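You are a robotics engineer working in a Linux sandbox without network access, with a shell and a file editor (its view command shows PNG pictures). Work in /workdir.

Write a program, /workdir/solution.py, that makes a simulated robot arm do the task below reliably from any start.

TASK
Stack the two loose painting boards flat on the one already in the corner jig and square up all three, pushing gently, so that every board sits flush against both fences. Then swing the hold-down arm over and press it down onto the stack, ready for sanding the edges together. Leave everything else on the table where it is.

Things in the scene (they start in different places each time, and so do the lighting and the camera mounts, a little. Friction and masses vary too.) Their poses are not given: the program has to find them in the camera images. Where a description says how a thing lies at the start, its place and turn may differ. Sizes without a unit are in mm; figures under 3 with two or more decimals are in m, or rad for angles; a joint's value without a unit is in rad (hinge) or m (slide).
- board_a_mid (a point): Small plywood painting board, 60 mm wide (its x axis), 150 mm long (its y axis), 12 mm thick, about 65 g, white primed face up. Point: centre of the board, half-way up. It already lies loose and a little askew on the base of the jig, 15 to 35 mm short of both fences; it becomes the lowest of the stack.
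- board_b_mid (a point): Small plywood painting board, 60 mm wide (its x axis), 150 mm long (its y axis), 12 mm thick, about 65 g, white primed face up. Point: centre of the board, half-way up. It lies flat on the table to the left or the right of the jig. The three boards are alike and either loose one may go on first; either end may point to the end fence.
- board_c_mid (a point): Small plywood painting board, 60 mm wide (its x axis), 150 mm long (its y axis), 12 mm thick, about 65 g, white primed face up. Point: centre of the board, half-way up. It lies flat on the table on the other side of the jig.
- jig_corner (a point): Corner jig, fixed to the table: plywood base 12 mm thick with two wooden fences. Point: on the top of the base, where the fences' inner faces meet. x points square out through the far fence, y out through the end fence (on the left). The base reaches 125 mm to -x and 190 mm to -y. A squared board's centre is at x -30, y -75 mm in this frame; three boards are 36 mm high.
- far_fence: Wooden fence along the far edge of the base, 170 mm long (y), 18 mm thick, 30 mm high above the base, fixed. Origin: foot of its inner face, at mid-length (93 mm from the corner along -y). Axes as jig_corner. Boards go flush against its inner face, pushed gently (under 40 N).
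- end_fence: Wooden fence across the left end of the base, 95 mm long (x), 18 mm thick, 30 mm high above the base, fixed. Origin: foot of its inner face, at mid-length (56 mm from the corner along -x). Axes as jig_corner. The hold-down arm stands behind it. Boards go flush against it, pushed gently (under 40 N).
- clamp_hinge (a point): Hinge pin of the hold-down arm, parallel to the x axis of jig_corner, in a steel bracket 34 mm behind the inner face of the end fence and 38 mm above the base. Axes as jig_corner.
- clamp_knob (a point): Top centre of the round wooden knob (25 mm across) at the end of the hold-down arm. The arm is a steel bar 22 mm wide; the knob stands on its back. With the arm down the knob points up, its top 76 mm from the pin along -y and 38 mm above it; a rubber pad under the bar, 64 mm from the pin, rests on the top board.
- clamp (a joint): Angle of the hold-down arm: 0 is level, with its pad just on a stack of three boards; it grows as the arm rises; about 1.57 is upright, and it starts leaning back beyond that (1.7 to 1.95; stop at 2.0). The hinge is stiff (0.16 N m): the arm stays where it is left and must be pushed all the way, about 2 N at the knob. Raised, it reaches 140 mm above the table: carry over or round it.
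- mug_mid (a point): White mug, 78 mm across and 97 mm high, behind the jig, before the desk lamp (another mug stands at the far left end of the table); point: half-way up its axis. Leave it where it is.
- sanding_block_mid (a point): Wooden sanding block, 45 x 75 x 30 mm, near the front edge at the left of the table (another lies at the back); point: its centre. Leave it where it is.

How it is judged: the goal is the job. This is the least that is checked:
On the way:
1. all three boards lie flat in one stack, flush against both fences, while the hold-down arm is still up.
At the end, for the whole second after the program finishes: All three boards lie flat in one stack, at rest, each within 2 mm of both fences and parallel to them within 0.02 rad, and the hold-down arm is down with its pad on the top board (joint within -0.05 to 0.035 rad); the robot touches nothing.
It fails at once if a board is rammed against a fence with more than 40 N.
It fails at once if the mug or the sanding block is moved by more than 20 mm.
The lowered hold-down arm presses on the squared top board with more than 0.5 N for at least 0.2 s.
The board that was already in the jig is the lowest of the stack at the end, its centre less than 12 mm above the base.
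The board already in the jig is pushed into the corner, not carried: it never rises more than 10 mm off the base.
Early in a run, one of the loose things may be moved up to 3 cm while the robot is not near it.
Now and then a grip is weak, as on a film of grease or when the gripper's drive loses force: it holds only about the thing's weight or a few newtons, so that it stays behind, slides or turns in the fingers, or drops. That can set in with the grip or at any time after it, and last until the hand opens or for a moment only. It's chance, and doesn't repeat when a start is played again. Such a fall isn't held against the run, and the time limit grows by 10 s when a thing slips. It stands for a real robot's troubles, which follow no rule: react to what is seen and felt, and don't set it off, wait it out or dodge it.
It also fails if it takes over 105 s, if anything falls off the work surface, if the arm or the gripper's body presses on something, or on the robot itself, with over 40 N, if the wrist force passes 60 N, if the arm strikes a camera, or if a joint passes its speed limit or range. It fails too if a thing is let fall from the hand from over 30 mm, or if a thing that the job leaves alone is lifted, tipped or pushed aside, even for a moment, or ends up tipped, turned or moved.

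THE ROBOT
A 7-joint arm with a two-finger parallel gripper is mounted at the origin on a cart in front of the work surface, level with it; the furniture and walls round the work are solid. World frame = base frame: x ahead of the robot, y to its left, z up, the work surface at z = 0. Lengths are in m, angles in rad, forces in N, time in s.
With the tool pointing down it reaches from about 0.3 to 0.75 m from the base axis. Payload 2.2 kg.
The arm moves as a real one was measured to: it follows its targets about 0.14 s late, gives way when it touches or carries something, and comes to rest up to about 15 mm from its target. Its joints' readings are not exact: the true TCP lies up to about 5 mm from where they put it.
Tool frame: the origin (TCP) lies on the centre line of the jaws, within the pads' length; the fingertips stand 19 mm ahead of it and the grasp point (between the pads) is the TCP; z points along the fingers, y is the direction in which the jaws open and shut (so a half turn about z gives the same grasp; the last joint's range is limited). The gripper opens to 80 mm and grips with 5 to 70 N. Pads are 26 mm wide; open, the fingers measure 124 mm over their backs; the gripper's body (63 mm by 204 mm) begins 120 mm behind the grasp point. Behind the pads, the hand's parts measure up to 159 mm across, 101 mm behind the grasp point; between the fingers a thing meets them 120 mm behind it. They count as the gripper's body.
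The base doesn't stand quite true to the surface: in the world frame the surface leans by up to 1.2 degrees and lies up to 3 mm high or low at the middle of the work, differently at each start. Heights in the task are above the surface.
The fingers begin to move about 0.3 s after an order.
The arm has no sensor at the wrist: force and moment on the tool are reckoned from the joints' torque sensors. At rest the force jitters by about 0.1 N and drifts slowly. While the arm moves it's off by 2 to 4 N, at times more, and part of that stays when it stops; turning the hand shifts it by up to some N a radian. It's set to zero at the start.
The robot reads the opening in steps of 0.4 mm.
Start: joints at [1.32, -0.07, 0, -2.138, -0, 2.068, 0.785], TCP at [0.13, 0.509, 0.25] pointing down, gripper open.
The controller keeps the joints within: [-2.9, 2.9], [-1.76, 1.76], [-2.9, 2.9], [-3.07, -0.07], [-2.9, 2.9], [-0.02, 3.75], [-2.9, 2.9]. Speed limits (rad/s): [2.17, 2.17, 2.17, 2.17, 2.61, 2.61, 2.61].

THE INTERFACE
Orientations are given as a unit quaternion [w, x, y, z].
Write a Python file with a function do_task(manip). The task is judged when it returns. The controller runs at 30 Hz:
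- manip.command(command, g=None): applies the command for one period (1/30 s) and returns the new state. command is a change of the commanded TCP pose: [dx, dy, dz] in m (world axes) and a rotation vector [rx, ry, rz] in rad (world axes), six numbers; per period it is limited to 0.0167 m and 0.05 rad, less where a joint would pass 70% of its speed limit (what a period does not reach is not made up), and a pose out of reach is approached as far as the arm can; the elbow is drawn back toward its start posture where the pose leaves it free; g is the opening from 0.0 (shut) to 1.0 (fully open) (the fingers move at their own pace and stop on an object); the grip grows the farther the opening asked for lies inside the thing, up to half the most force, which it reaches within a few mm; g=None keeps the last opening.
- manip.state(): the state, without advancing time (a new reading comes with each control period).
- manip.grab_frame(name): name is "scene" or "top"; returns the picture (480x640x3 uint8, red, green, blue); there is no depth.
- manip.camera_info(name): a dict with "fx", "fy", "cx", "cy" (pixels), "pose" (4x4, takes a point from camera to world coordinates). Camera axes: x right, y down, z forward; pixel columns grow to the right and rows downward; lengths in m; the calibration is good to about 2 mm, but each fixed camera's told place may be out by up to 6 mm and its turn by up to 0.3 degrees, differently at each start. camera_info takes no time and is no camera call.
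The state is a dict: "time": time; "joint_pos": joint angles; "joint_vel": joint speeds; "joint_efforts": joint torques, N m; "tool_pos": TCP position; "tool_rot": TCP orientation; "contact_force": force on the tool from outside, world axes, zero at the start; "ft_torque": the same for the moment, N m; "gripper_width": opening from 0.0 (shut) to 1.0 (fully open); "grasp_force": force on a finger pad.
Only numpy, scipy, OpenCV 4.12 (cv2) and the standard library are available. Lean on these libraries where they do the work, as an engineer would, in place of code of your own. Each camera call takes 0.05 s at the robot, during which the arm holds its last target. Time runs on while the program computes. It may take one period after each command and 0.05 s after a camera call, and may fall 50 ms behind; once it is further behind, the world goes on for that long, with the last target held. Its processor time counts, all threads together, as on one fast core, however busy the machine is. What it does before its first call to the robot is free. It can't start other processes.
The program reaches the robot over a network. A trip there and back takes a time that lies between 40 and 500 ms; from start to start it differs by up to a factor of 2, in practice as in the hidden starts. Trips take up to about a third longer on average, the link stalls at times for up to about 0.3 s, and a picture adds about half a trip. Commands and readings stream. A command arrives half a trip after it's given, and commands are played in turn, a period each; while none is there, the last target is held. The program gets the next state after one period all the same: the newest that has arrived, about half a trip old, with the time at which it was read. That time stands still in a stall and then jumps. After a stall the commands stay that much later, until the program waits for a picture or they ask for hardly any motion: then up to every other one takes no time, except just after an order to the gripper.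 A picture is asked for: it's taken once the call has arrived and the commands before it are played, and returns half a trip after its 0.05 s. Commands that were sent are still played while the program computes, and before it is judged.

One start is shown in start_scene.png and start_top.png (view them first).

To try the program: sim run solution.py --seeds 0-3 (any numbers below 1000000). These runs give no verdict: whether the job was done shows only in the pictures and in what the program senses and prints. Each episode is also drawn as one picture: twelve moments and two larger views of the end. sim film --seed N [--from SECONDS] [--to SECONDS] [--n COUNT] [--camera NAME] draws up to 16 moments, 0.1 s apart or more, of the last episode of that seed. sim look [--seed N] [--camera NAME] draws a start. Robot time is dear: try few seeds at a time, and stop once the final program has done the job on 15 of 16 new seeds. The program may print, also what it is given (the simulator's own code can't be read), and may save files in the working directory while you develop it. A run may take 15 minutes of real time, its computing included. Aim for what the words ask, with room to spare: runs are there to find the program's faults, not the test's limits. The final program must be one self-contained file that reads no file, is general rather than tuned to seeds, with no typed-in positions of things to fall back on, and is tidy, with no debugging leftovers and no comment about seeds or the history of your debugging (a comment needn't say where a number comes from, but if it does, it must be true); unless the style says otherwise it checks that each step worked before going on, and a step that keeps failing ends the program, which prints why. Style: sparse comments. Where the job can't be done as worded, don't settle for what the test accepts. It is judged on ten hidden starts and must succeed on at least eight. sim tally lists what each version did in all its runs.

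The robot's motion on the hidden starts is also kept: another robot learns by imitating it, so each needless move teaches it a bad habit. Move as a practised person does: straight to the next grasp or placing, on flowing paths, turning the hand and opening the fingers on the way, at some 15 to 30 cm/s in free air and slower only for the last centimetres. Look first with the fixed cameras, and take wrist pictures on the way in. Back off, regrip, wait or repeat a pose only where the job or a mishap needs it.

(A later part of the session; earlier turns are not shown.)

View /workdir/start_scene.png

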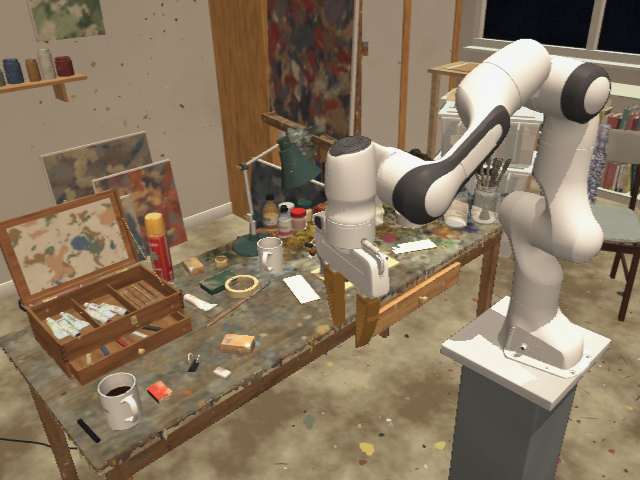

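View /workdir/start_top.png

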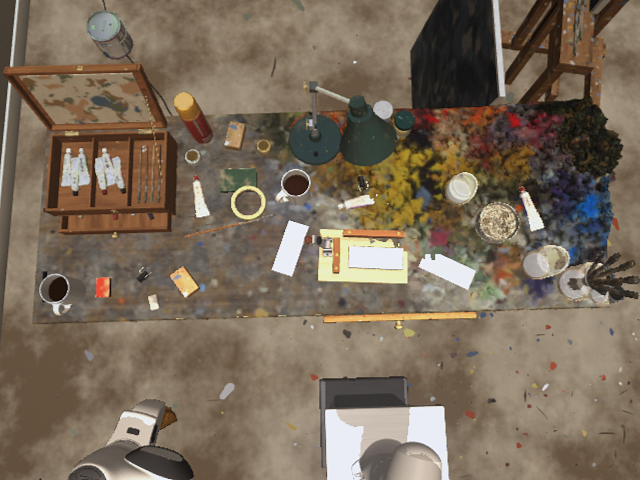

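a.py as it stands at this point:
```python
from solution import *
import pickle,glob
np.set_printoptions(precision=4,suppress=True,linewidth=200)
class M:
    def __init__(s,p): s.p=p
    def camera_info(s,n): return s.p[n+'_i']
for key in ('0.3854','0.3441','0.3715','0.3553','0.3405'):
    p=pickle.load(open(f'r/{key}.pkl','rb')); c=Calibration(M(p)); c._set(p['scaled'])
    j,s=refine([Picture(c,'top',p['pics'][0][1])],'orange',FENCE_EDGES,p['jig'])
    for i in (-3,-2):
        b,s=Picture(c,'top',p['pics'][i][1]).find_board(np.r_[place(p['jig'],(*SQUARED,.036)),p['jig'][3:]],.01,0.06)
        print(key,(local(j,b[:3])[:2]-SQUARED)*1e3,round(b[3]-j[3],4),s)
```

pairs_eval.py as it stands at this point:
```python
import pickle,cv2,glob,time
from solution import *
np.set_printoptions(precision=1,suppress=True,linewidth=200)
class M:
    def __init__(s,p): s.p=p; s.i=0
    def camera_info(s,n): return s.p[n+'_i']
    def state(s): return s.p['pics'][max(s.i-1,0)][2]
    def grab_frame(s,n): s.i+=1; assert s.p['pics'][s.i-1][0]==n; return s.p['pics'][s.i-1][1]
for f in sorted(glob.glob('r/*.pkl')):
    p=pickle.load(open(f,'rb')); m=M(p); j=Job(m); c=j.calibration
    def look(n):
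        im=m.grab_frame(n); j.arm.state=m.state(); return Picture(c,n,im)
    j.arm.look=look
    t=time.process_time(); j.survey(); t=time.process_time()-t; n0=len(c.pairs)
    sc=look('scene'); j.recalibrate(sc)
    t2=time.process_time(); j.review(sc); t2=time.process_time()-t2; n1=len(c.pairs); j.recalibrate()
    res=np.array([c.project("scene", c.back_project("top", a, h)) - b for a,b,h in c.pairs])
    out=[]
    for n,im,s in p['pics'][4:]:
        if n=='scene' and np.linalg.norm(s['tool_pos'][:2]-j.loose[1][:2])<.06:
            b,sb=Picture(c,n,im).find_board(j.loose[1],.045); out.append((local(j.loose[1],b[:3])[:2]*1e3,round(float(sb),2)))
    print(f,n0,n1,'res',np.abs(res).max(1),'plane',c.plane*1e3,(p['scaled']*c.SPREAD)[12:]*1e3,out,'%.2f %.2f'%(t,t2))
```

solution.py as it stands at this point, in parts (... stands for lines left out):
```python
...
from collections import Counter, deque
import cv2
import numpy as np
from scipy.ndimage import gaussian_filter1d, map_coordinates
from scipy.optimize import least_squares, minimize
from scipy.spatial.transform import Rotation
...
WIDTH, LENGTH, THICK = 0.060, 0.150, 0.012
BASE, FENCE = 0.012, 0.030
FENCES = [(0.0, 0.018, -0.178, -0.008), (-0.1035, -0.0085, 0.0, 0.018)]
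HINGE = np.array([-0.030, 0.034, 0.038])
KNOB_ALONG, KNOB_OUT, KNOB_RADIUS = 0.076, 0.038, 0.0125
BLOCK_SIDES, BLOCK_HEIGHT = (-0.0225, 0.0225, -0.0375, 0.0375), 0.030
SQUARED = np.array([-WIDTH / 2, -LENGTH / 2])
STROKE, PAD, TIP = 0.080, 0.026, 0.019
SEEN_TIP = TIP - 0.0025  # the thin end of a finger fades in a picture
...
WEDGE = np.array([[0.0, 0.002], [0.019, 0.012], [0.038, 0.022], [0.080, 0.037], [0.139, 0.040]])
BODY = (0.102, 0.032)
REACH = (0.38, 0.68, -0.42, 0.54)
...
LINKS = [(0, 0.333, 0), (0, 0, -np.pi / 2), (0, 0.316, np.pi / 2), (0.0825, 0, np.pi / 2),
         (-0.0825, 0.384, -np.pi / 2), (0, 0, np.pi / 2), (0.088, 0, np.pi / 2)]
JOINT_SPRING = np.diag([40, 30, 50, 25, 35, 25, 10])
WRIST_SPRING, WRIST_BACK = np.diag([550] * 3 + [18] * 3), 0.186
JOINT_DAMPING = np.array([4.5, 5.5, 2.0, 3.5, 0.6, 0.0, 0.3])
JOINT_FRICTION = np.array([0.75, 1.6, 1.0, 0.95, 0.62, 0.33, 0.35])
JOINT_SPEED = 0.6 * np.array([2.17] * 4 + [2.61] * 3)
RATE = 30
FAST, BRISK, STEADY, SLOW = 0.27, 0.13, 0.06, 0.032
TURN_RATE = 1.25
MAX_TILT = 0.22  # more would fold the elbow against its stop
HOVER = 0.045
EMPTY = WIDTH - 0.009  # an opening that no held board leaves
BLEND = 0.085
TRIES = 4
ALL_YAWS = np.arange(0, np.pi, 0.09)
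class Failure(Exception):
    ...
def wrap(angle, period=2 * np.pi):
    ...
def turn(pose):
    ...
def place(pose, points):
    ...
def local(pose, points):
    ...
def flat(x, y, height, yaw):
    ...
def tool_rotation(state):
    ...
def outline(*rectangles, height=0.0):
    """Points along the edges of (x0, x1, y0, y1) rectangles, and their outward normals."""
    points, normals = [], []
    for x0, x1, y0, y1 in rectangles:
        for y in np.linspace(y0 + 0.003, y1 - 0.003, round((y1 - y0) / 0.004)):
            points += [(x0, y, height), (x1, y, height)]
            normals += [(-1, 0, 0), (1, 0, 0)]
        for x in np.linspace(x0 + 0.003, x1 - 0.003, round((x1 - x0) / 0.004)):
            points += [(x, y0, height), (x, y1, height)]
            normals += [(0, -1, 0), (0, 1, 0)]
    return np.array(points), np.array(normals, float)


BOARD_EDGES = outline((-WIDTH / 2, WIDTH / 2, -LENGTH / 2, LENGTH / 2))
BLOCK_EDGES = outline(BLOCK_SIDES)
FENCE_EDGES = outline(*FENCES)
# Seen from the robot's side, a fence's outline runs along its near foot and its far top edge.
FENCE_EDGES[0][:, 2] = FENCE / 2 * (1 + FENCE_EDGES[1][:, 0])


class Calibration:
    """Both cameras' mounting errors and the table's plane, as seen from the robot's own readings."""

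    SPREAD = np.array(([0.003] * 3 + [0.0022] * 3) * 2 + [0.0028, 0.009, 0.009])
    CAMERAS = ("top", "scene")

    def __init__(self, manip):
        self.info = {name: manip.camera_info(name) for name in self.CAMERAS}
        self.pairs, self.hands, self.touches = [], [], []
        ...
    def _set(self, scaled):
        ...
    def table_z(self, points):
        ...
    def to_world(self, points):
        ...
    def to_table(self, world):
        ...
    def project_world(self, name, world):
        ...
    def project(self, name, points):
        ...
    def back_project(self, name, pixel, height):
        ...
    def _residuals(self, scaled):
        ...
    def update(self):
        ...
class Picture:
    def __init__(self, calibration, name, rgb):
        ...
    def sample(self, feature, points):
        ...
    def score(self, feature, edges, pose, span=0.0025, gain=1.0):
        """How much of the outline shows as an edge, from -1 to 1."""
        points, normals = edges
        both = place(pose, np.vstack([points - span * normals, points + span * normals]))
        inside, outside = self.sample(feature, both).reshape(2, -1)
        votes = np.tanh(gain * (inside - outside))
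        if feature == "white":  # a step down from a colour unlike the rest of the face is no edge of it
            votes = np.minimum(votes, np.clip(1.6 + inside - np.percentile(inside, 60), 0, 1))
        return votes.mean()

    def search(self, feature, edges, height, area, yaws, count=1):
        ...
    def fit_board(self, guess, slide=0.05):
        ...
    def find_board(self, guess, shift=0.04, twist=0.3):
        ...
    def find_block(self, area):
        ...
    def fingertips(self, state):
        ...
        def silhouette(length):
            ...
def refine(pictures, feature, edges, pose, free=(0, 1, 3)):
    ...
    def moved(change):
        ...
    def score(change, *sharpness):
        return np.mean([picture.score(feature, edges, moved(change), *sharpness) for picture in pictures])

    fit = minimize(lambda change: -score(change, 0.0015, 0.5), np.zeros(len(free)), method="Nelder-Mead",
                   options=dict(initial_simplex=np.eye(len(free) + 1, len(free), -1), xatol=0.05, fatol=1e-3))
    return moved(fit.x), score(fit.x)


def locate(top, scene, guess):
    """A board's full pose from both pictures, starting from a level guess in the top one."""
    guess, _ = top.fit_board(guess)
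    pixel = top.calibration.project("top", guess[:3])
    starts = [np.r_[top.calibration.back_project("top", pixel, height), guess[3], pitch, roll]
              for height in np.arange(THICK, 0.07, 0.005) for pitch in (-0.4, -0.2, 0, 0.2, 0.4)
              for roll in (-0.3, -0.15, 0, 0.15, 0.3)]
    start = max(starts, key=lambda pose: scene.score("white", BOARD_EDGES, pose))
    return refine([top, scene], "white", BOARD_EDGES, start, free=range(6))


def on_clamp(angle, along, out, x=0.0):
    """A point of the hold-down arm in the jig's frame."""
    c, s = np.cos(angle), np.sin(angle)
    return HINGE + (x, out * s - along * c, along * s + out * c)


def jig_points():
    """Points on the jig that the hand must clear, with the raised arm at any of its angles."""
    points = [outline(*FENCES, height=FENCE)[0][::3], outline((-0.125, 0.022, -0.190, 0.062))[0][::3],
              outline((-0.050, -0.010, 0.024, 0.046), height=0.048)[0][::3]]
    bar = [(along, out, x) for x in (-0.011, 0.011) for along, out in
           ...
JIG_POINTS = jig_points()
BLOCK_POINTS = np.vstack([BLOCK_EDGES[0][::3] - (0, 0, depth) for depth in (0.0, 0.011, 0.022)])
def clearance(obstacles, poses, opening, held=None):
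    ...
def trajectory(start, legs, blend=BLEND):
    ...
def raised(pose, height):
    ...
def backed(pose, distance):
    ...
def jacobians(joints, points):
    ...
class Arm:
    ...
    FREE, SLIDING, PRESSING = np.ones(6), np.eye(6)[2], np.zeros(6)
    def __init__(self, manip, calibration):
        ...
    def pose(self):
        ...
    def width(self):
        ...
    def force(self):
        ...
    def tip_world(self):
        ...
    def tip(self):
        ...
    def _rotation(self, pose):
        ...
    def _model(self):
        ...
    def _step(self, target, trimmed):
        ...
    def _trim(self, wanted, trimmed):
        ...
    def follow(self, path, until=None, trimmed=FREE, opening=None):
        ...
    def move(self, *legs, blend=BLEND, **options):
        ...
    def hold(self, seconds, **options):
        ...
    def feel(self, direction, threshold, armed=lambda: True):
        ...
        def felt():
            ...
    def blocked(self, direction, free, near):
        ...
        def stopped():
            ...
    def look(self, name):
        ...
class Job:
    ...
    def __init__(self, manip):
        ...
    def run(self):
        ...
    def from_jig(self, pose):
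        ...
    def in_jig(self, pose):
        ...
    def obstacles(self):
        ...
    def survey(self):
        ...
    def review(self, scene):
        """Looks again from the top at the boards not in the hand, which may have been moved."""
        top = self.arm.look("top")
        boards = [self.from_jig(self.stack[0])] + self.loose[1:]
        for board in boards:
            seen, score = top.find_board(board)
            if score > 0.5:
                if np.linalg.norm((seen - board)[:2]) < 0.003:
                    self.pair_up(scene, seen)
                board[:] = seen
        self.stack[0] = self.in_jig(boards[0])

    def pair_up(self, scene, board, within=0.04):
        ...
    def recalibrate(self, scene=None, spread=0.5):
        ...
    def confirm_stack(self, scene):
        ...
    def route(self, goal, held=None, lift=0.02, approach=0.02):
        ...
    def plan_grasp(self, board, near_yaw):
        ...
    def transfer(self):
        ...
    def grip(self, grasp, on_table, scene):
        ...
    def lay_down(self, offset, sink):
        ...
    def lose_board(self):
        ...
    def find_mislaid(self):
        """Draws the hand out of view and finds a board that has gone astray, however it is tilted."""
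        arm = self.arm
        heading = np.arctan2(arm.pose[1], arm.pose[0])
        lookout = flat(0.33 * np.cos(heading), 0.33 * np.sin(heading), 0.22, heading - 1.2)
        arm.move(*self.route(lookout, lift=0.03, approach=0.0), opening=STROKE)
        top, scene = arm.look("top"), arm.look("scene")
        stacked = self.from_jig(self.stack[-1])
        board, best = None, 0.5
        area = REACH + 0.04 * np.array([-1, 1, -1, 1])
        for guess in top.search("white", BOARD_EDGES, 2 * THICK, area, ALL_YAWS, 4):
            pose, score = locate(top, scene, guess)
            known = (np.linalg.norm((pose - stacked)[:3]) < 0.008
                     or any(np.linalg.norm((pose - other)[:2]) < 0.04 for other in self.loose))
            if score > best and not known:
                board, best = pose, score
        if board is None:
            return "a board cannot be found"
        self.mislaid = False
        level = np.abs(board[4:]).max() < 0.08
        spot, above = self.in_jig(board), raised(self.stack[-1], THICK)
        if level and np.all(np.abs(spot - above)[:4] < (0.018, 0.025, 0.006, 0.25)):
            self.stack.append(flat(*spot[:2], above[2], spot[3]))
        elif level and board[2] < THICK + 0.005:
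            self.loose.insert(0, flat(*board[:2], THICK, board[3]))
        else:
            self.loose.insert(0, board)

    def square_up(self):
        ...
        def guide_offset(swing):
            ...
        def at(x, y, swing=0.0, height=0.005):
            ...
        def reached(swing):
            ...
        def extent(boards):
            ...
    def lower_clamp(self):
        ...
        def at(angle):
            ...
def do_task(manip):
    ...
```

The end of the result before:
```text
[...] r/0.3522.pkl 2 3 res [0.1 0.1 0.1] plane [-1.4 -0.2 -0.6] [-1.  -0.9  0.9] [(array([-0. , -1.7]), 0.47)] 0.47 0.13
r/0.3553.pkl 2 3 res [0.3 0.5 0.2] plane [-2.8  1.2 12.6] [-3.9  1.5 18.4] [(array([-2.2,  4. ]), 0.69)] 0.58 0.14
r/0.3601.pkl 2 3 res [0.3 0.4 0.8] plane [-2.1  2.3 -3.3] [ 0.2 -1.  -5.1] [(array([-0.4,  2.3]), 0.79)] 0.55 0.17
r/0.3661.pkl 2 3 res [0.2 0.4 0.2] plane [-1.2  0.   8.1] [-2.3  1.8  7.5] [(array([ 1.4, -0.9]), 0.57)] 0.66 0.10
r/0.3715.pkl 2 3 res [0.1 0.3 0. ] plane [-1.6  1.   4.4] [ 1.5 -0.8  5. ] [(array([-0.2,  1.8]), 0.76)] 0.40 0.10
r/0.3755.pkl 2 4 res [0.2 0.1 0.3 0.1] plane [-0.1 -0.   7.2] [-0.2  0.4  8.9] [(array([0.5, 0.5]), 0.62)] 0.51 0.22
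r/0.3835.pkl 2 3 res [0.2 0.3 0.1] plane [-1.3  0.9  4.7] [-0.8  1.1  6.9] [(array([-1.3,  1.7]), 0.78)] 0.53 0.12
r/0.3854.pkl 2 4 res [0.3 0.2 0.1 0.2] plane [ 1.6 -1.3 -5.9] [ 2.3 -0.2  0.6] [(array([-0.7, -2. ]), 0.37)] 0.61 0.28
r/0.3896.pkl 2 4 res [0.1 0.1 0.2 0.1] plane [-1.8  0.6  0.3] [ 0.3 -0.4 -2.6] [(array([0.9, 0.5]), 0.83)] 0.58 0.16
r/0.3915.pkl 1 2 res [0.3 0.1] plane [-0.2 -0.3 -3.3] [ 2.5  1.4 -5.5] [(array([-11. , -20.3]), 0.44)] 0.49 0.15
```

```bash
cd /workdir && cat > pe2.py <<'E'
exec(open('pairs_eval.py').read().split('for f in sorted')[0])
for f in sorted(glob.glob('r/*.pkl')):
    p=pickle.load(open(f,'rb')); m=M(p); j=Job(m); c=j.calibration
    def look(n):
        im=m.grab_frame(n); j.arm.state=m.state(); return Picture(c,n,im)
    j.arm.look=look
    j.survey(); sc=look('scene'); j.recalibrate(sc); top=look('top'); s0=Picture(c,'scene',p['pics'][1][1])
    o=[]
    for b in (j.from_jig(j.stack[0]),j.loose[1]):
        q,s=top.find_board(b); q2,s2=sc.find_board(b,.028,0); q3,s3=s0.find_board(b,.028,0)
        o+=['| top %.2f'%s,(q-b)[:2]*1e3,'sc %.2f'%s2,(q2-b)[:2]*1e3,'sc0 %.2f'%s3]
    print(f,*o)
E
python3 pe2.py
```

```text
r/0.3163.pkl | top 0.89 [-0.1  0. ] sc 0.81 [-3.9  4.3] sc0 0.01 | top 0.61 [41.4  6. ] sc 0.57 [33.1 17.7] sc0 0.44
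r/0.3295.pkl | top 0.98 [ 0. -0.] sc 0.94 [ 1.5 -2.9] sc0 0.05 | top 0.97 [-0.  -0.2] sc 0.92 [ 1.2 -1.2] sc0 0.92
r/0.3337.pkl | top 1.00 [-0.2 -0.1] sc 0.97 [ 1.4 -0.3] sc0 0.13 | top 0.90 [  5.3 -21. ] sc 0.80 [  6.3 -20.3] sc0 0.72
r/0.3405.pkl | top 0.97 [-0.  -0.1] sc 0.91 [ 0.8 -1. ] sc0 0.18 | top 0.95 [13.7  9.2] sc 0.88 [0.3 0.1] sc0 0.88
r/0.3441.pkl | top 0.98 [ 0.1 -0.2] sc 0.90 [-1.1  2.1] sc0 0.17 | top 0.94 [ 18.7 -13.7] sc 0.86 [15.7 -8.6] sc0 0.85
r/0.3482.pkl | top 0.98 [ 0.2 -0. ] sc 0.96 [ 0.9 -0.3] sc0 0.36 | top 0.96 [23.8 -1.6] sc 0.88 [-0.9  2. ] sc0 0.88
r/0.3507.pkl | top 0.98 [ 0.  -0.1] sc 0.94 [-0.5  0.4] sc0 0.14 | top 0.87 [-26.8   1.6] sc 0.82 [-27.1   3.3] sc0 0.55
r/0.3512.pkl | top 0.99 [-0.1 -0.2] sc 0.98 [-0.4  1.6] sc0 0.33 | top 0.98 [0. 0.] sc 0.94 [-1.3  0.8] sc0 0.94
r/0.3522.pkl | top 0.97 [-0.  -0.1] sc 0.95 [-0.6  0.8] sc0 0.16 | top 0.95 [ 8.5 14.6] sc 0.85 [ 8.8 16.6] sc0 0.87
r/0.3553.pkl | top 0.99 [ 0.  -0.1] sc 0.91 [-0.8 -0.7] sc0 0.29 | top 0.97 [23.1  7.9] sc 0.91 [19.5 12.1] sc0 0.90
r/0.3601.pkl | top 0.95 [-0.1 -0.1] sc 0.84 [-0.  -5.4] sc0 0.11 | top 0.96 [-13.1  19.9] sc 0.92 [-14.   20.2] sc0 0.91
r/0.3661.pkl | top 0.90 [ 0.3 -0.2] sc 0.92 [ 1.1 -0.2] sc0 0.18 | top 0.92 [-16.8  20.7] sc 0.67 [-1.1  2.3] sc0 0.66
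r/0.3715.pkl | top 0.99 [ 0.1 -0.1] sc 0.97 [ 0.2 -0.4] sc0 0.28 | top 0.96 [-17.6  -9.4] sc 0.87 [-0.7  1.7] sc0 0.86
r/0.3755.pkl | top 0.99 [0.1 0.1] sc 0.92 [-1.4  0.3] sc0 0.12 | top 0.76 [ 0.  -0.1] sc 0.72 [-0.5  0.7] sc0 0.72
r/0.3835.pkl | top 0.99 [0.1 0. ] sc 0.95 [ 0.1 -0.8] sc0 0.08 | top 0.97 [20.4 14.6] sc 0.92 [-1.   1.2] sc0 0.92
r/0.3854.pkl | top 0.98 [0.  0.1] sc 0.96 [0.3 0.3] sc0 0.24 | top 0.71 [ 0.2 -0. ] sc 0.65 [ 2.1 -0.7] sc0 0.55
r/0.3896.pkl | top 0.94 [0.  0.1] sc 0.96 [-0.7 -0.5] sc0 0.10 | top 0.97 [0. 0.] sc 0.90 [-0.3  0.8] sc0 0.90
r/0.3915.pkl | top 0.97 [0.  0.1] sc 0.88 [ 0.8 -1.2] sc0 0.03 | top 0.45 [21.4 -1. ] sc 0.63 [0.3 1.6] sc0 0.42
```

```bash
cd /workdir && cat > pe3.py <<'E'
exec(open('pairs_eval.py').read().split('for f in sorted')[0])
np.set_printoptions(precision=2,suppress=True,linewidth=220)
L=[]
for f in ('r/0.3163.pkl','r/0.3915.pkl'):
    p=pickle.load(open(f,'rb')); m=M(p); j=Job(m); c=j.calibration
    def look(n):
        im=m.grab_frame(n); j.arm.state=m.state(); return Picture(c,n,im)
    j.arm.look=look
    j.survey(); b=j.loose[1]
    for i in (0,2,3,4,5):
        n,im,_=p['pics'][i]; P=Picture(c,n,im); q,s=P.find_board(b,.045)
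        print(f,i,n,local(b,q[:3])[:2]*1e3,round(s,2))
        if i==0: print(np.array([P.score('white',BOARD_EDGES,np.r_[place(b,(0,y,0)),b[3:]]) for y in np.arange(-.05,.05,.002)]))
        u,v=c.project(n,b[:3]).round().astype(int)
        a=cv2.resize(im[v-40:v+40,u-40:u+40,::-1],None,fx=4,fy=4,interpolation=cv2.INTER_CUBIC)
        w=cv2.resize(np.clip((P.white[v-40:v+40,u-40:u+40]-3)*60,0,255).astype(np.uint8),None,fx=4,fy=4); w=np.dstack([w]*3)
        for x in c.project(n,place(q,BOARD_EDGES[0][::3])): cv2.circle(a,tuple(((x-(u-40,v-40)+.5)*4).astype(int).tolist()),1,(255,0,0),-1)
        L.append(np.vstack([a,w]))
cv2.imwrite('z.png',np.vstack([np.hstack(L[:5]),np.hstack(L[5:])]))
E
python3 pe3.py
```

View /workdir/z.png

```text
r/0.3163.pkl 0 top [ 0.3  -0.45] 0.58
[0.38 0.41 0.46 0.53 0.56 0.55 0.52 0.51 0.5  0.49 0.47 0.48 0.5  0.51 0.5  0.48 0.51 0.53 0.53 0.5  0.46 0.43 0.44 0.49 0.55 0.57 0.52 0.46 0.4  0.38 0.38 0.4  0.41 0.4  0.34 0.29 0.25 0.26 0.29 0.31 0.3  0.3  0.28
 0.28 0.27 0.28 0.26 0.26 0.24 0.23]
r/0.3163.pkl 2 scene [  8.33 -37.39] 0.58
r/0.3163.pkl 3 top [ -0.09 -41.87] 0.61
r/0.3163.pkl 4 top [  0.26 -41.19] 0.62
r/0.3163.pkl 5 scene [10.73 34.9 ] 0.28
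r/0.3915.pkl 0 top [0.01 0.54] 0.65
[0.22 0.19 0.19 0.2  0.2  0.24 0.25 0.26 0.24 0.25 0.27 0.3  0.32 0.35 0.37 0.37 0.38 0.4  0.41 0.43 0.43 0.44 0.48 0.56 0.57 0.64 0.54 0.5  0.45 0.42 0.41 0.4  0.37 0.37 0.35 0.35 0.35 0.37 0.41 0.43 0.43 0.41 0.38
 0.36 0.35 0.36 0.37 0.37 0.35 0.36]
r/0.3915.pkl 2 scene [-4.94 -1.57] 0.64
r/0.3915.pkl 3 top [-13.69 -17.43] 0.43
r/0.3915.pkl 4 scene [-21.2  -20.39] 0.41
r/0.3915.pkl 5 scene [-18.32 -19.16] 0.44
```

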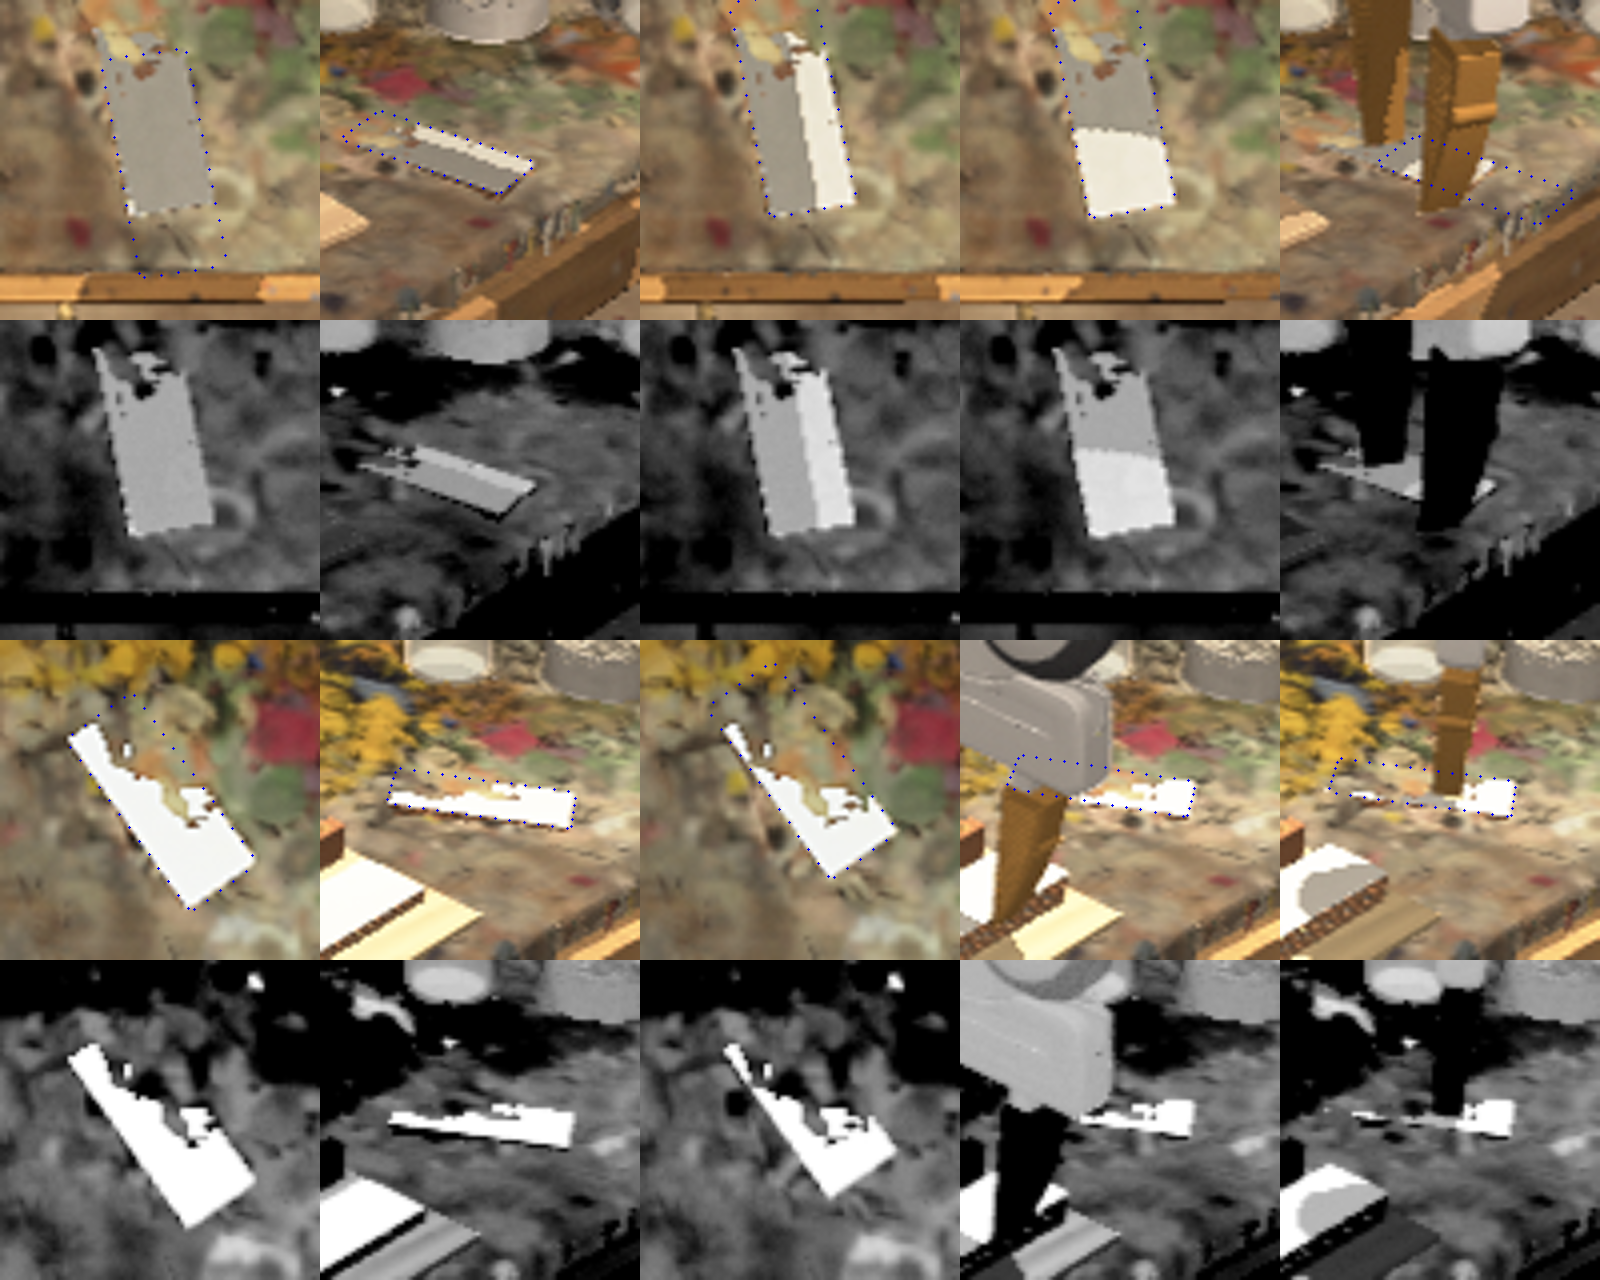

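```bash
cd /workdir && python3 - <<'E'
s=open('solution.py').read()
def rep(a,b):
    global s
    assert s.count(a)==1,(s.count(a),a)
    s=s.replace(a,b)
rep('''        if feature == "white":  # a step down from a colour unlike the rest of the face is no edge of it
            votes = np.minimum(votes, np.clip(1.6 + inside - np.percentile(inside, 60), 0, 1))
''','''        if feature == "white":  # a step between two colours unlike the face's says nothing about it
            face = np.sort(inside)[2 * len(inside) // 3]
            votes *= np.clip(2 * (np.maximum(inside, outside) - face + 1.4), 0, 1)
''')
open('solution.py','w').write(s)
E
python3 pe3.py; python3 pairs_eval.py; python3 pe2.py | cut -c1-150; python3 survey_eval.py | awk '{$NF="";$(NF-1)="";print}' | grep -E "\[0\.[0-7][0-9]?[],].*slid|, 0\.[3-5]" | cut -d'[' -f1-4
```

View /workdir/zA.png

```text
r/0.3163.pkl 0 top [-0.01  0.08] 0.59
[0.26 0.27 0.28 0.29 0.32 0.32 0.32 0.32 0.33 0.34 0.36 0.36 0.37 0.38 0.38 0.37 0.38 0.4  0.41 0.41 0.42 0.43 0.45 0.48 0.56 0.59 0.56 0.52 0.51 0.51 0.49 0.47 0.47 0.49 0.51 0.52 0.51 0.5  0.51 0.52 0.49 0.45 0.43
 0.43 0.48 0.53 0.56 0.52 0.46 0.42]
r/0.3163.pkl 2 scene [7.99 4.52] 0.58
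r/0.3163.pkl 3 top [-0.24  0.29] 0.65
r/0.3163.pkl 4 top [-0.03  0.9 ] 0.65
r/0.3163.pkl 5 scene [7.54 4.71] 0.31
r/0.3915.pkl 0 top [ 0.05 -0.  ] 0.66
[0.27 0.24 0.21 0.25 0.27 0.3  0.31 0.32 0.33 0.34 0.34 0.36 0.37 0.38 0.38 0.39 0.4  0.42 0.43 0.44 0.44 0.45 0.49 0.59 0.62 0.66 0.55 0.54 0.51 0.47 0.46 0.46 0.44 0.44 0.42 0.41 0.39 0.42 0.42 0.44 0.44 0.43 0.41
 0.39 0.4  0.43 0.42 0.41 0.38 0.38]
r/0.3915.pkl 2 scene [-5.27 -1.44] 0.64
r/0.3915.pkl 3 top [-13.73 -18.2 ] 0.5
r/0.3915.pkl 4 scene [-18.43 -21.26] 0.43
r/0.3915.pkl 5 scene [-18.33 -18.68] 0.42
r/0.3163.pkl 1 3 res [0.1 0.1 0.6] plane [-2.7  0.9  7. ] [ 0.1  0.1 -0.3] [(array([4. , 1.6]), 0.53)] 0.48 0.24
r/0.3295.pkl 2 4 res [0.3 0.2 0.3 0.1] plane [ 0.4  1.8 -6.9] [-0.5  0.4 -5.9] [(array([ 0.8, -1. ]), 0.76)] 0.47 0.10
r/0.3337.pkl 2 3 res [0.2 0.1 0.2] plane [-1.4 -0.1 -4.7] [-3.9 -0.  -3.2] [(array([ 0.8, -0.6]), 0.74)] 0.45 0.10
r/0.3405.pkl 2 3 res [0.2 0.2 0.1] plane [-1.6  0.2 -6.2] [ 1.4 -0.4 -5.6] [(array([-0. ,  1.1]), 0.8)] 0.44 0.08
r/0.3441.pkl 2 3 res [0.3 0.4 0.3] plane [-5.1  0.6 10.3] [-5.1  0.3 18.1] [(array([-0.3,  3. ]), 0.65)] 0.48 0.11
r/0.3482.pkl 2 3 res [0.2 0.3 0.1] plane [ 0.5  0.3 10.5] [-4.2  1.3 18.1] [(array([ 1.3, -1.5]), 0.59)] 0.48 0.09
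r/0.3507.pkl 2 3 res [0.2 0.3 0. ] plane [-1.   0.2 -3.3] [-2.   0.2 -4. ] [(array([ 1., -0.]), 0.67)] 0.49 0.11
r/0.3512.pkl 2 4 res [0.1 0.1 0.3 0.2] plane [-3.3  0.   0.7] [-0.9  0.   0.3] [(array([0. , 0.3]), 0.72)] 0.54 0.15
r/0.3522.pkl 2 3 res [0.1 0.1 0.1] plane [-1.4 -0.2 -0.4] [-1.  -0.9  0.9] [(array([ 0. , -1.5]), 0.5)] 0.49 0.10
r/0.3553.pkl 2 3 res [0.3 0.5 0.1] plane [-2.7  1.2 12.6] [-3.9  1.5 18.4] [(array([-2.2,  4.1]), 0.7)] 0.52 0.09
r/0.3601.pkl 2 3 res [0.2 0.3 0.6] plane [-2.3  1.8 -2.8] [ 0.2 -1.  -5.1] [(array([0.1, 1.7]), 0.79)] 0.49 0.11
r/0.3661.pkl 2 3 res [0.2 0.4 0.1] plane [-1.1 -0.1  7.8] [-2.3  1.8  7.5] [(array([ 1.3, -1.8]), 0.59)] 0.57 0.11
r/0.3715.pkl 2 3 res [0.1 0.3 0. ] plane [-1.6  1.   4.3] [ 1.5 -0.8  5. ] [(array([0.1, 1.7]), 0.76)] 0.44 0.11
r/0.3755.pkl 2 4 res [0.2 0.1 0.3 0.1] plane [-0.1 -0.1  7. ] [-0.2  0.4  8.9] [(array([0.5, 0.2]), 0.65)] 0.53 0.20
r/0.3835.pkl 2 3 res [0.2 0.3 0.1] plane [-1.3  0.9  4.5] [-0.8  1.1  6.9] [(array([-1.1,  1.7]), 0.78)] 0.32 0.08
r/0.3854.pkl 2 4 res [0.3 0.2 0.1 0.2] plane [ 1.6 -1.3 -5.6] [ 2.3 -0.2  0.6] [(array([-0.8, -2.4]), 0.39)] 0.54 0.16
r/0.3896.pkl 2 4 res [0.2 0.1 0.2 0.1] plane [-1.8  0.6  0.1] [ 0.3 -0.4 -2.6] [(array([0.8, 0.7]), 0.83)] 0.35 0.10
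r/0.3915.pkl 1 2 res [0.3 0.1] plane [-0.2 -0.2 -3.3] [ 2.5  1.4 -5.5] [(array([ 2.7, -1.6]), 0.42)] 0.41 0.12
r/0.3163.pkl | top 0.97 [-0.1  0.3] sc 0.83 [-3.4  5. ] sc0 0.04 | top 0.65 [-0.2 -0.3] sc 0.58 [-8.2 11.2] sc0 0.50
r/0.3295.pkl | top 0.98 [ 0. -0.] sc 0.95 [ 1.6 -2.6] sc0 0.05 | top 0.97 [ 0.  -0.2] sc 0.92 [ 1.2 -1.1] sc0 0.92
r/0.3337.pkl | top 1.00 [-0.2 -0.1] sc 0.97 [ 1.3 -0.3] sc0 0.13 | top 0.91 [  5.4 -20.9] sc 0.80 [  6.3 -20.3] sc0 0.72
r/0.3405.pkl | top 0.99 [ 0. -0.] sc 0.92 [ 0.7 -1. ] sc0 0.18 | top 0.95 [13.6  9.2] sc 0.88 [0.2 0.1] sc0 0.88
r/0.3441.pkl | top 0.98 [ 0.1 -0.2] sc 0.90 [-0.9  2.1] sc0 0.18 | top 0.94 [ 18.7 -13.8] sc 0.86 [15.7 -8.5] sc0 0.84
r/0.3482.pkl | top 0.98 [ 0.1 -0. ] sc 0.96 [ 0.9 -0.1] sc0 0.36 | top 0.96 [23.6 -1.7] sc 0.87 [-1.  2.] sc0 0.87
r/0.3507.pkl | top 0.98 [ 0.1 -0.1] sc 0.94 [-0.  -0.4] sc0 0.13 | top 0.88 [-27.2   1.8] sc 0.82 [-26.8   2.6] sc0 0.54
r/0.3512.pkl | top 0.99 [-0.1 -0.2] sc 0.98 [-0.4  1.7] sc0 0.33 | top 0.98 [0. 0.] sc 0.94 [-1.3  0.8] sc0 0.94
r/0.3522.pkl | top 0.97 [-0.  -0.1] sc 0.96 [-0.6  0.8] sc0 0.16 | top 0.95 [ 8.5 14.8] sc 0.85 [ 8.7 16.6] sc0 0.87
r/0.3553.pkl | top 0.99 [ 0.  -0.1] sc 0.90 [-0.7 -0.3] sc0 0.28 | top 0.97 [23.   7.9] sc 0.91 [19.6 12.1] sc0 0.91
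r/0.3601.pkl | top 0.95 [-0.1 -0. ] sc 0.85 [-0.5 -3.4] sc0 0.11 | top 0.96 [-13.2  20. ] sc 0.92 [-14.   20.1] sc0 0.90
r/0.3661.pkl | top 0.90 [ 0.3 -0.1] sc 0.92 [ 1.1 -0. ] sc0 0.18 | top 0.93 [-16.7  21. ] sc 0.68 [-1.1  2.1] sc0 0.68
r/0.3715.pkl | top 0.99 [ 0.1 -0.2] sc 0.97 [ 0.3 -0.5] sc0 0.28 | top 0.96 [-17.7  -9.5] sc 0.87 [-0.7  1.5] sc0 0.86
r/0.3755.pkl | top 0.99 [0.2 0.2] sc 0.92 [-1.6  0.4] sc0 0.12 | top 0.78 [ 0.1 -0. ] sc 0.72 [-0.7  0.9] sc0 0.72
r/0.3835.pkl | top 0.99 [ 0.1 -0. ] sc 0.96 [ 0.2 -0.8] sc0 0.08 | top 0.97 [20.4 14.4] sc 0.92 [-1.  1.] sc0 0.92
r/0.3854.pkl | top 0.98 [0. 0.] sc 0.96 [0.4 0.2] sc0 0.24 | top 0.74 [ 0.2 -0. ] sc 0.65 [ 2.3 -0.8] sc0 0.56
r/0.3896.pkl | top 0.94 [0. 0.] sc 0.97 [-0.4 -0.3] sc0 0.10 | top 0.97 [0. 0.] sc 0.90 [-0.   0.9] sc0 0.90
r/0.3915.pkl | top 0.97 [0.1 0.1] sc 0.89 [ 0.9 -1.1] sc0 0.06 | top 0.50 [22.8 -0.4] sc 0.63 [0.1 1.1] sc0 0.40
lk/16.png 0.96 [[0.96], [0.9, 0.52]] slid 2 
lk/20.png 0.99 [[0.99], [0.67]] slid 2 
lk/21.png 0.97 [[0.92, 0.92], [0.61]] slid 1 
lk/23.png 0.99 [[0.99], [0.88, 0.39]] slid 1 
lk/25.png 0.99 [[0.99], [0.7, 0.62]] slid 1 
lk/26.png 0.98 [[0.94], [0.61]] slid 3 
lk/31.png 0.99 [[0.97, 0.44], [0.75]] slid 1 
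lk/32.png 0.99 [[0.99], [0.92, 0.59]] slid 1 
lk/35.png 0.99 [[0.99], [0.72]] slid 1 
lk/43.png 0.99 [[0.99], [0.79]] slid 1 
lk/105.png 0.94 [[0.97], [0.74]] slid 1 
lk/106.png 0.98 [[0.98], [0.61]] slid 40 
lk/203.png 1.00 [[0.78], [0.92]] slid 1 
lk/207.png 1.00 [[0.99], [0.91, 0.32]] slid 2 
lk/223.png 0.99 [[0.98], [0.6]] slid 2 
lk/226.png 0.99 [[0.92, 0.54], [0.75]] slid 1 
lk/231.png 0.99 [[0.99], [0.86, 0.46]] slid 2 
lk/233.png 0.99 [[0.99], [0.76]] slid 2 
lk/238.png 0.99 [[0.99], [0.83, 0.55]] slid 1
```

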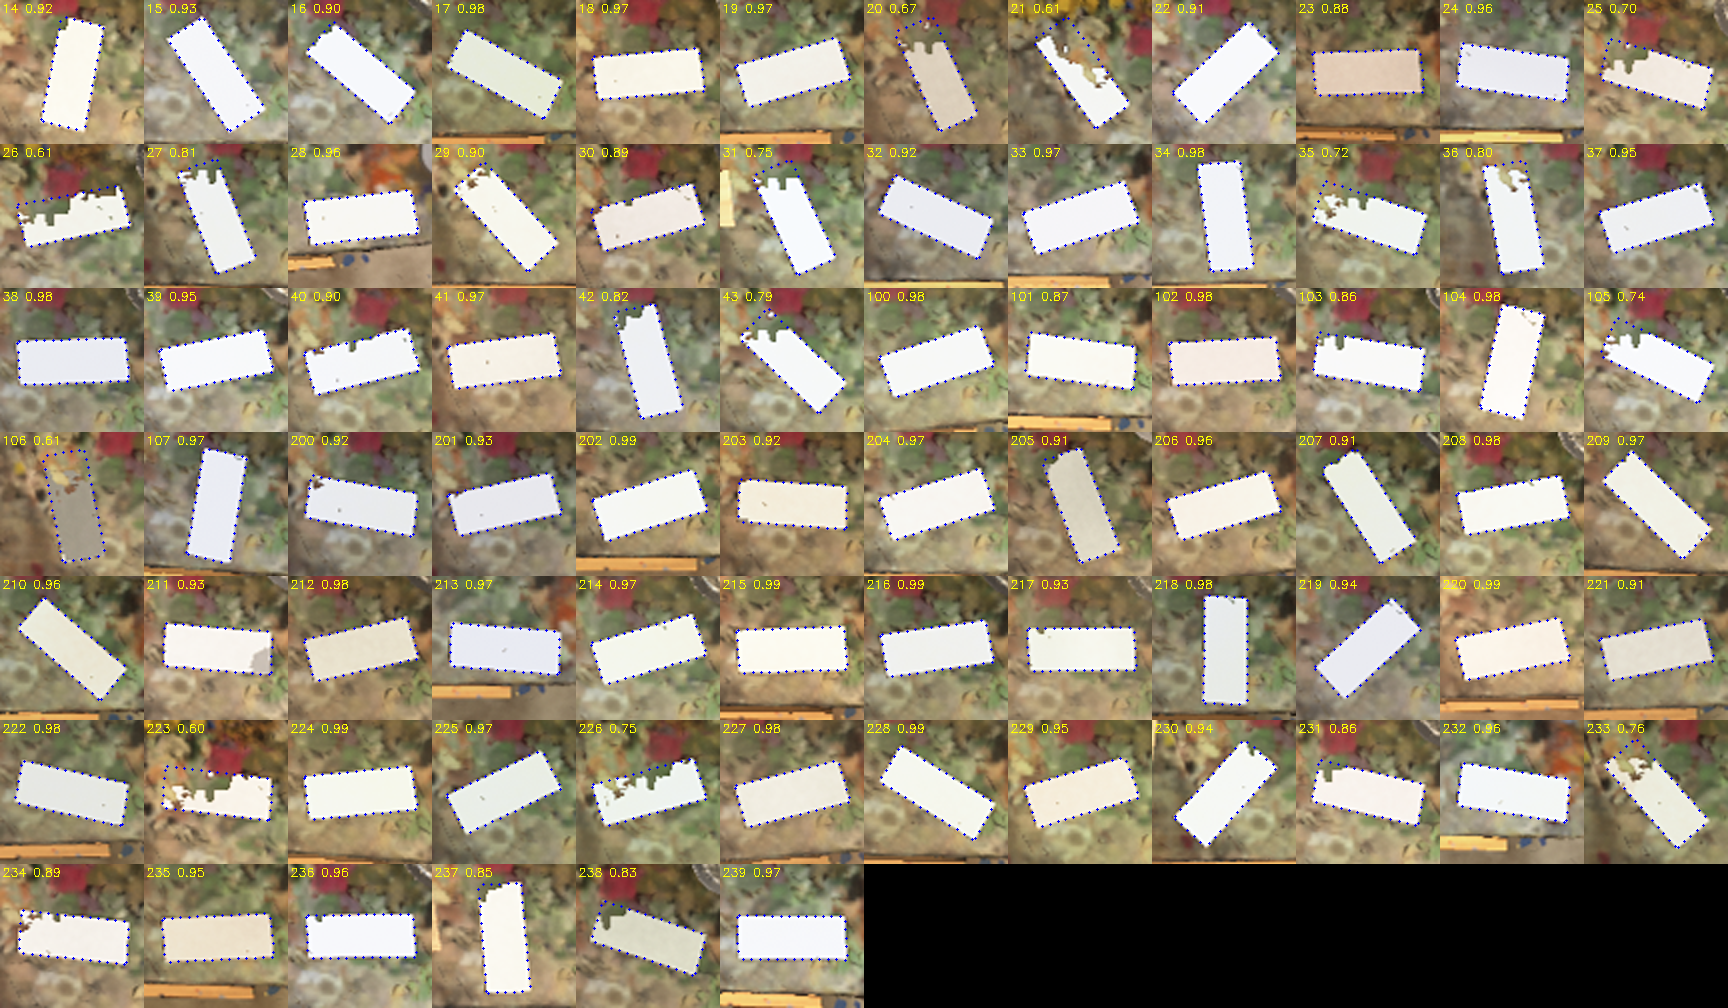

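```bash
cd /workdir && python3 - <<'E'
s=open('solution.py').read()
def rep(a,b):
    global s
    assert s.count(a)==1,(s.count(a),a)
    s=s.replace(a,b)
rep('[0.0028, 0.009, 0.009]','[0.0028, 0.011, 0.011]')
rep('''            seen, score = top.find_board(board)
            if score > 0.5:''','''            seen, score = top.find_board(board)
            if score > 0.42:''')
open('solution.py','w').write(s)
E
cat > plan_eval.py <<'E'
exec(open('pairs_eval.py').read().split('for f in sorted')[0])
infos=[pickle.load(open(f,'rb')) for f in sorted(glob.glob('r/*.pkl'))]
P=np.array([p['top_i']['pose'][:3,3] for p in infos]); p=infos[np.linalg.norm(P-P.mean(0),axis=1).argmin()]
for f in sorted(glob.glob('lk/*.png'),key=lambda x:int(x[3:-4])):
    m=M(p); j=Job(m); c=j.calibration; im=cv2.imread(f)[...,::-1]
    j.arm.look=lambda n: Picture(c,n,im if n=='top' else im*0)
    j.pair_up=j.recalibrate=lambda *a,**k:None
    j.survey(); g,off=j.plan_grasp(j.loose[0],j.jig[3]); B=place(j.block,BLOCK_POINTS)
    gap=clearance(B,g[None],STROKE)[0]; gap0=clearance(B,np.r_[j.loose[0][:2],0,g[3:]][None],STROKE)[0]
    j.arm.target=g+(0,0,.002,0,0,0); board=j.from_jig(raised(j.stack[-1],THICK)); goal=np.r_[place(board,(0,off,-THICK)),board[3:]]
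    t=time.process_time(); legs=j.route(goal,held=off); t=time.process_time()-t; path=trajectory(j.arm.pose,legs+[(goal,BRISK)])
    cl=clearance(B,path,WIDTH,off)
    if gap0<.02 or cl.min()<.02 or f[3:6]=='234': print(f,j.block[:2].round(2)*100,'centre gap %.0f chosen %.0f off %.0f | carry start %.0f min %.0f | jig %.0f | %.2f s'%(gap0*1e3,gap*1e3,off*1e3,cl[0]*1e3,cl.min()*1e3,clearance(place(j.jig,JIG_POINTS),path,WIDTH,off).min()*1e3,t))
np.set_printoptions(precision=3)
for k in ('0.3163','0.3896','0.3507','0.3482','0.3405'):
  p=pickle.load(open(f'r/{k}.pkl','rb')); c=Calibration(M(p)); c._set(p['scaled'])
  if k=='0.3163': c.plane[:]=(-.003,0,.012)
  I=[i for i in range(2,len(p['pics'])-3) if p['pics'][i][0]=='top' and p['pics'][i][2]['tool_pos'][2]>.2][:2]
  for i in I:
    top,sc=Picture(c,'top',p['pics'][i][1]),Picture(c,'scene',p['pics'][i+1][1])
    for g in top.search("white", BOARD_EDGES, 2 * THICK, REACH + 0.04 * np.array([-1, 1, -1, 1]), ALL_YAWS, 4): print(k,i,*locate(top,sc,g))
E
python3 plan_eval.py
```

```text
lk/15.png [45. 52.] centre gap 72 chosen 72 off 0 | carry start 10 min 10 | jig 12 | 0.03 s
lk/16.png [46. 48.] centre gap 1 chosen 13 off -20 | carry start 20 min 20 | jig 8 | 0.04 s
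lk/19.png [46. 53.] centre gap 64 chosen 64 off 0 | carry start 9 min 9 | jig 15 | 0.04 s
lk/23.png [50. 55.] centre gap 6 chosen 12 off 25 | carry start 23 min 23 | jig 10 | 0.04 s
lk/24.png [56. 39.] centre gap 71 chosen 71 off 0 | carry start 9 min 9 | jig 8 | 0.04 s
lk/31.png [57. 48.] centre gap 0 chosen 13 off -45 | carry start 16 min 16 | jig 5 | 0.04 s
lk/101.png [55. 42.] centre gap 8 chosen 13 off -25 | carry start 23 min 19 | jig 6 | 0.04 s
lk/106.png [52. 54.] centre gap 0 chosen 13 off 35 | carry start 21 min 21 | jig 14 | 0.04 s
lk/205.png [55. 26.] centre gap 72 chosen 72 off 0 | carry start 10 min 10 | jig 14 | 0.06 s
lk/210.png [49. 57.] centre gap 6 chosen 15 off -25 | carry start 22 min 22 | jig 19 | 0.04 s
lk/212.png [51. 50.] centre gap 63 chosen 63 off 0 | carry start 11 min 11 | jig 16 | 0.04 s
lk/217.png [49. 52.] centre gap 18 chosen 61 off 55 | carry start 37 min 37 | jig 14 | 0.05 s
lk/218.png [48. 50.] centre gap 15 chosen 15 off 0 | carry start 26 min 26 | jig 18 | 0.04 s
lk/234.png [46. 55.] centre gap 93 chosen 93 off 0 | carry start 34 min 34 | jig 13 | 0.05 s
0.3163 4 [ 0.557  0.096  0.022  0.02  -0.031  0.004] 0.9600972
0.3163 4 [ 0.502  0.409  0.01   1.107 -0.006 -0.006] 0.9809967
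0.3163 4 [ 0.508 -0.113  0.013  1.717  0.215 -0.019] 0.4540453
0.3163 4 [ 0.557  0.096  0.022  3.162  0.029 -0.004] 0.9604918
0.3163 10 [ 0.556  0.093  0.034  0.028 -0.018 -0.001] 0.9730618
0.3163 10 [ 0.509 -0.113  0.013  1.724  0.21  -0.016] 0.50850964
0.3163 10 [ 0.556  0.093  0.034  3.17   0.018 -0.   ] 0.9734086
0.3163 10 [ 0.719  0.483  0.016  1.682  0.083 -0.093] 0.40598956
0.3896 6 [ 0.525  0.094  0.035 -0.015 -0.005  0.015] 0.7454327
0.3896 6 [ 0.475 -0.     0.037  3.02   0.499 -0.166] 0.9530196
0.3896 6 [ 0.625  0.081  0.051  3.043  0.446 -0.004] 0.37247682
0.3896 6 [ 0.707 -0.264  0.026  2.583  0.424  0.127] 0.24157995
0.3507 4 [0.537 0.036 0.029 3.076 0.214 0.006] 0.8101515
0.3507 4 [ 0.468  0.203  0.021  2.078  0.309 -0.005] 0.9827128
0.3507 4 [ 0.523 -0.182  0.012  0.201  0.006  0.002] 0.85104346
0.3507 4 [ 0.718 -0.187  0.022  0.209 -0.219  0.152] 0.26736084
0.3482 4 [ 0.494 -0.195  0.013  2.999  0.012  0.007] 0.9272344
0.3482 4 [ 0.499  0.033  0.046 -0.03  -0.035  0.121] 0.8237845
0.3482 4 [ 0.428  0.093  0.047  0.015 -0.122  0.137] 0.42088306
0.3482 4 [ 0.596 -0.021  0.053  3.049  0.405 -0.02 ] 0.38246682
0.3405 6 [0.488 0.058 0.046 2.944 0.03  0.034] 0.7546408
0.3405 6 [ 0.591 -0.022  0.039  0.14  -0.176  0.233] 0.29792416
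0.3405 6 [0.591 0.045 0.048 2.987 0.211 0.004] 0.3665732
0.3405 6 [ 0.366 -0.041  0.032  0.32  -0.105  0.244] 0.29924947
```

```bash
cd /workdir && python3 - <<'E'
s=open('solution.py').read()
def rep(a,b):
    global s
    assert s.count(a)==1,(s.count(a),a)
    s=s.replace(a,b)
a=s.index('def locate('); b=s.index('def on_clamp')
s=s[:a]+'''def locate(top, scene, guess):
    """A board's full pose from both pictures: level, unless a tilted one fits clearly better."""
    guess, _ = top.fit_board(guess)
    pixel = top.calibration.project("top", guess[:3])
    centres = [top.calibration.back_project("top", pixel, height) for height in np.arange(0.007, 0.07, 0.005)]

    def fit(pitches, rolls, free):
        starts = [np.r_[centre, guess[3], pitch, roll] for centre in centres for pitch in pitches for roll in rolls]
        start = max(starts, key=lambda pose: scene.score("white", BOARD_EDGES, pose))
        return refine([top, scene], "white", BOARD_EDGES, start, free)

    level = fit([0], [0], range(4))
    tilted = fit(np.linspace(-0.4, 0.4, 5), np.linspace(-0.3, 0.3, 5), range(6))
    return tilted if tilted[1] > level[1] + 0.03 else level


'''+s[b:]
rep('board, best = None, 0.5','board, best = None, 0.4')
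open('solution.py','w').write(s)
E
python3 plan_eval.py | grep -v lk/
```

```text
0.3163 4 [0.557 0.096 0.022 0.017 0.    0.   ] 0.9511214
0.3163 4 [0.502 0.409 0.01  1.106 0.    0.   ] 0.97986054
0.3163 4 [ 0.509 -0.114  0.007  1.715  0.     0.   ] 0.48216385
0.3163 4 [0.557 0.096 0.022 3.158 0.    0.   ] 0.9518299
0.3163 10 [0.556 0.093 0.034 0.029 0.    0.   ] 0.9727152
0.3163 10 [ 0.51  -0.114  0.007  1.718  0.     0.   ] 0.57344633
0.3163 10 [0.556 0.093 0.034 3.171 0.    0.   ] 0.9720379
0.3163 10 [ 0.719  0.483  0.016  1.682  0.083 -0.093] 0.40598956
0.3896 6 [ 0.525  0.093  0.035 -0.027  0.     0.   ] 0.7498915
0.3896 6 [ 0.475 -0.     0.037  3.02   0.499 -0.166] 0.9530196
0.3896 6 [ 0.625  0.081  0.051  3.043  0.446 -0.004] 0.37247682
0.3896 6 [ 0.711 -0.27   0.007  2.608  0.     0.   ] 0.21942843
0.3507 4 [0.538 0.035 0.024 3.081 0.    0.   ] 0.95794165
0.3507 4 [ 0.468  0.203  0.021  2.078  0.309 -0.005] 0.9827128
0.3507 4 [ 0.523 -0.182  0.012  0.201  0.     0.   ] 0.84825015
0.3507 4 [ 0.718 -0.187  0.022  0.209 -0.219  0.152] 0.26736084
0.3482 4 [ 0.494 -0.195  0.013  3.003  0.     0.   ] 0.92672515
0.3482 4 [ 0.499  0.033  0.046 -0.03  -0.035  0.121] 0.8237845
0.3482 4 [ 0.428  0.093  0.047  0.015 -0.122  0.137] 0.42088306
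0.3482 4 [ 0.596 -0.021  0.053  3.049  0.405 -0.02 ] 0.38246682
0.3405 6 [0.486 0.057 0.048 2.981 0.    0.   ] 0.76678246
0.3405 6 [ 0.597 -0.023  0.019  0.089  0.     0.   ] 0.28880176
0.3405 6 [0.592 0.045 0.041 2.99  0.    0.   ] 0.360319
0.3405 6 [ 0.366 -0.041  0.032  0.32  -0.105  0.244] 0.29924947
```

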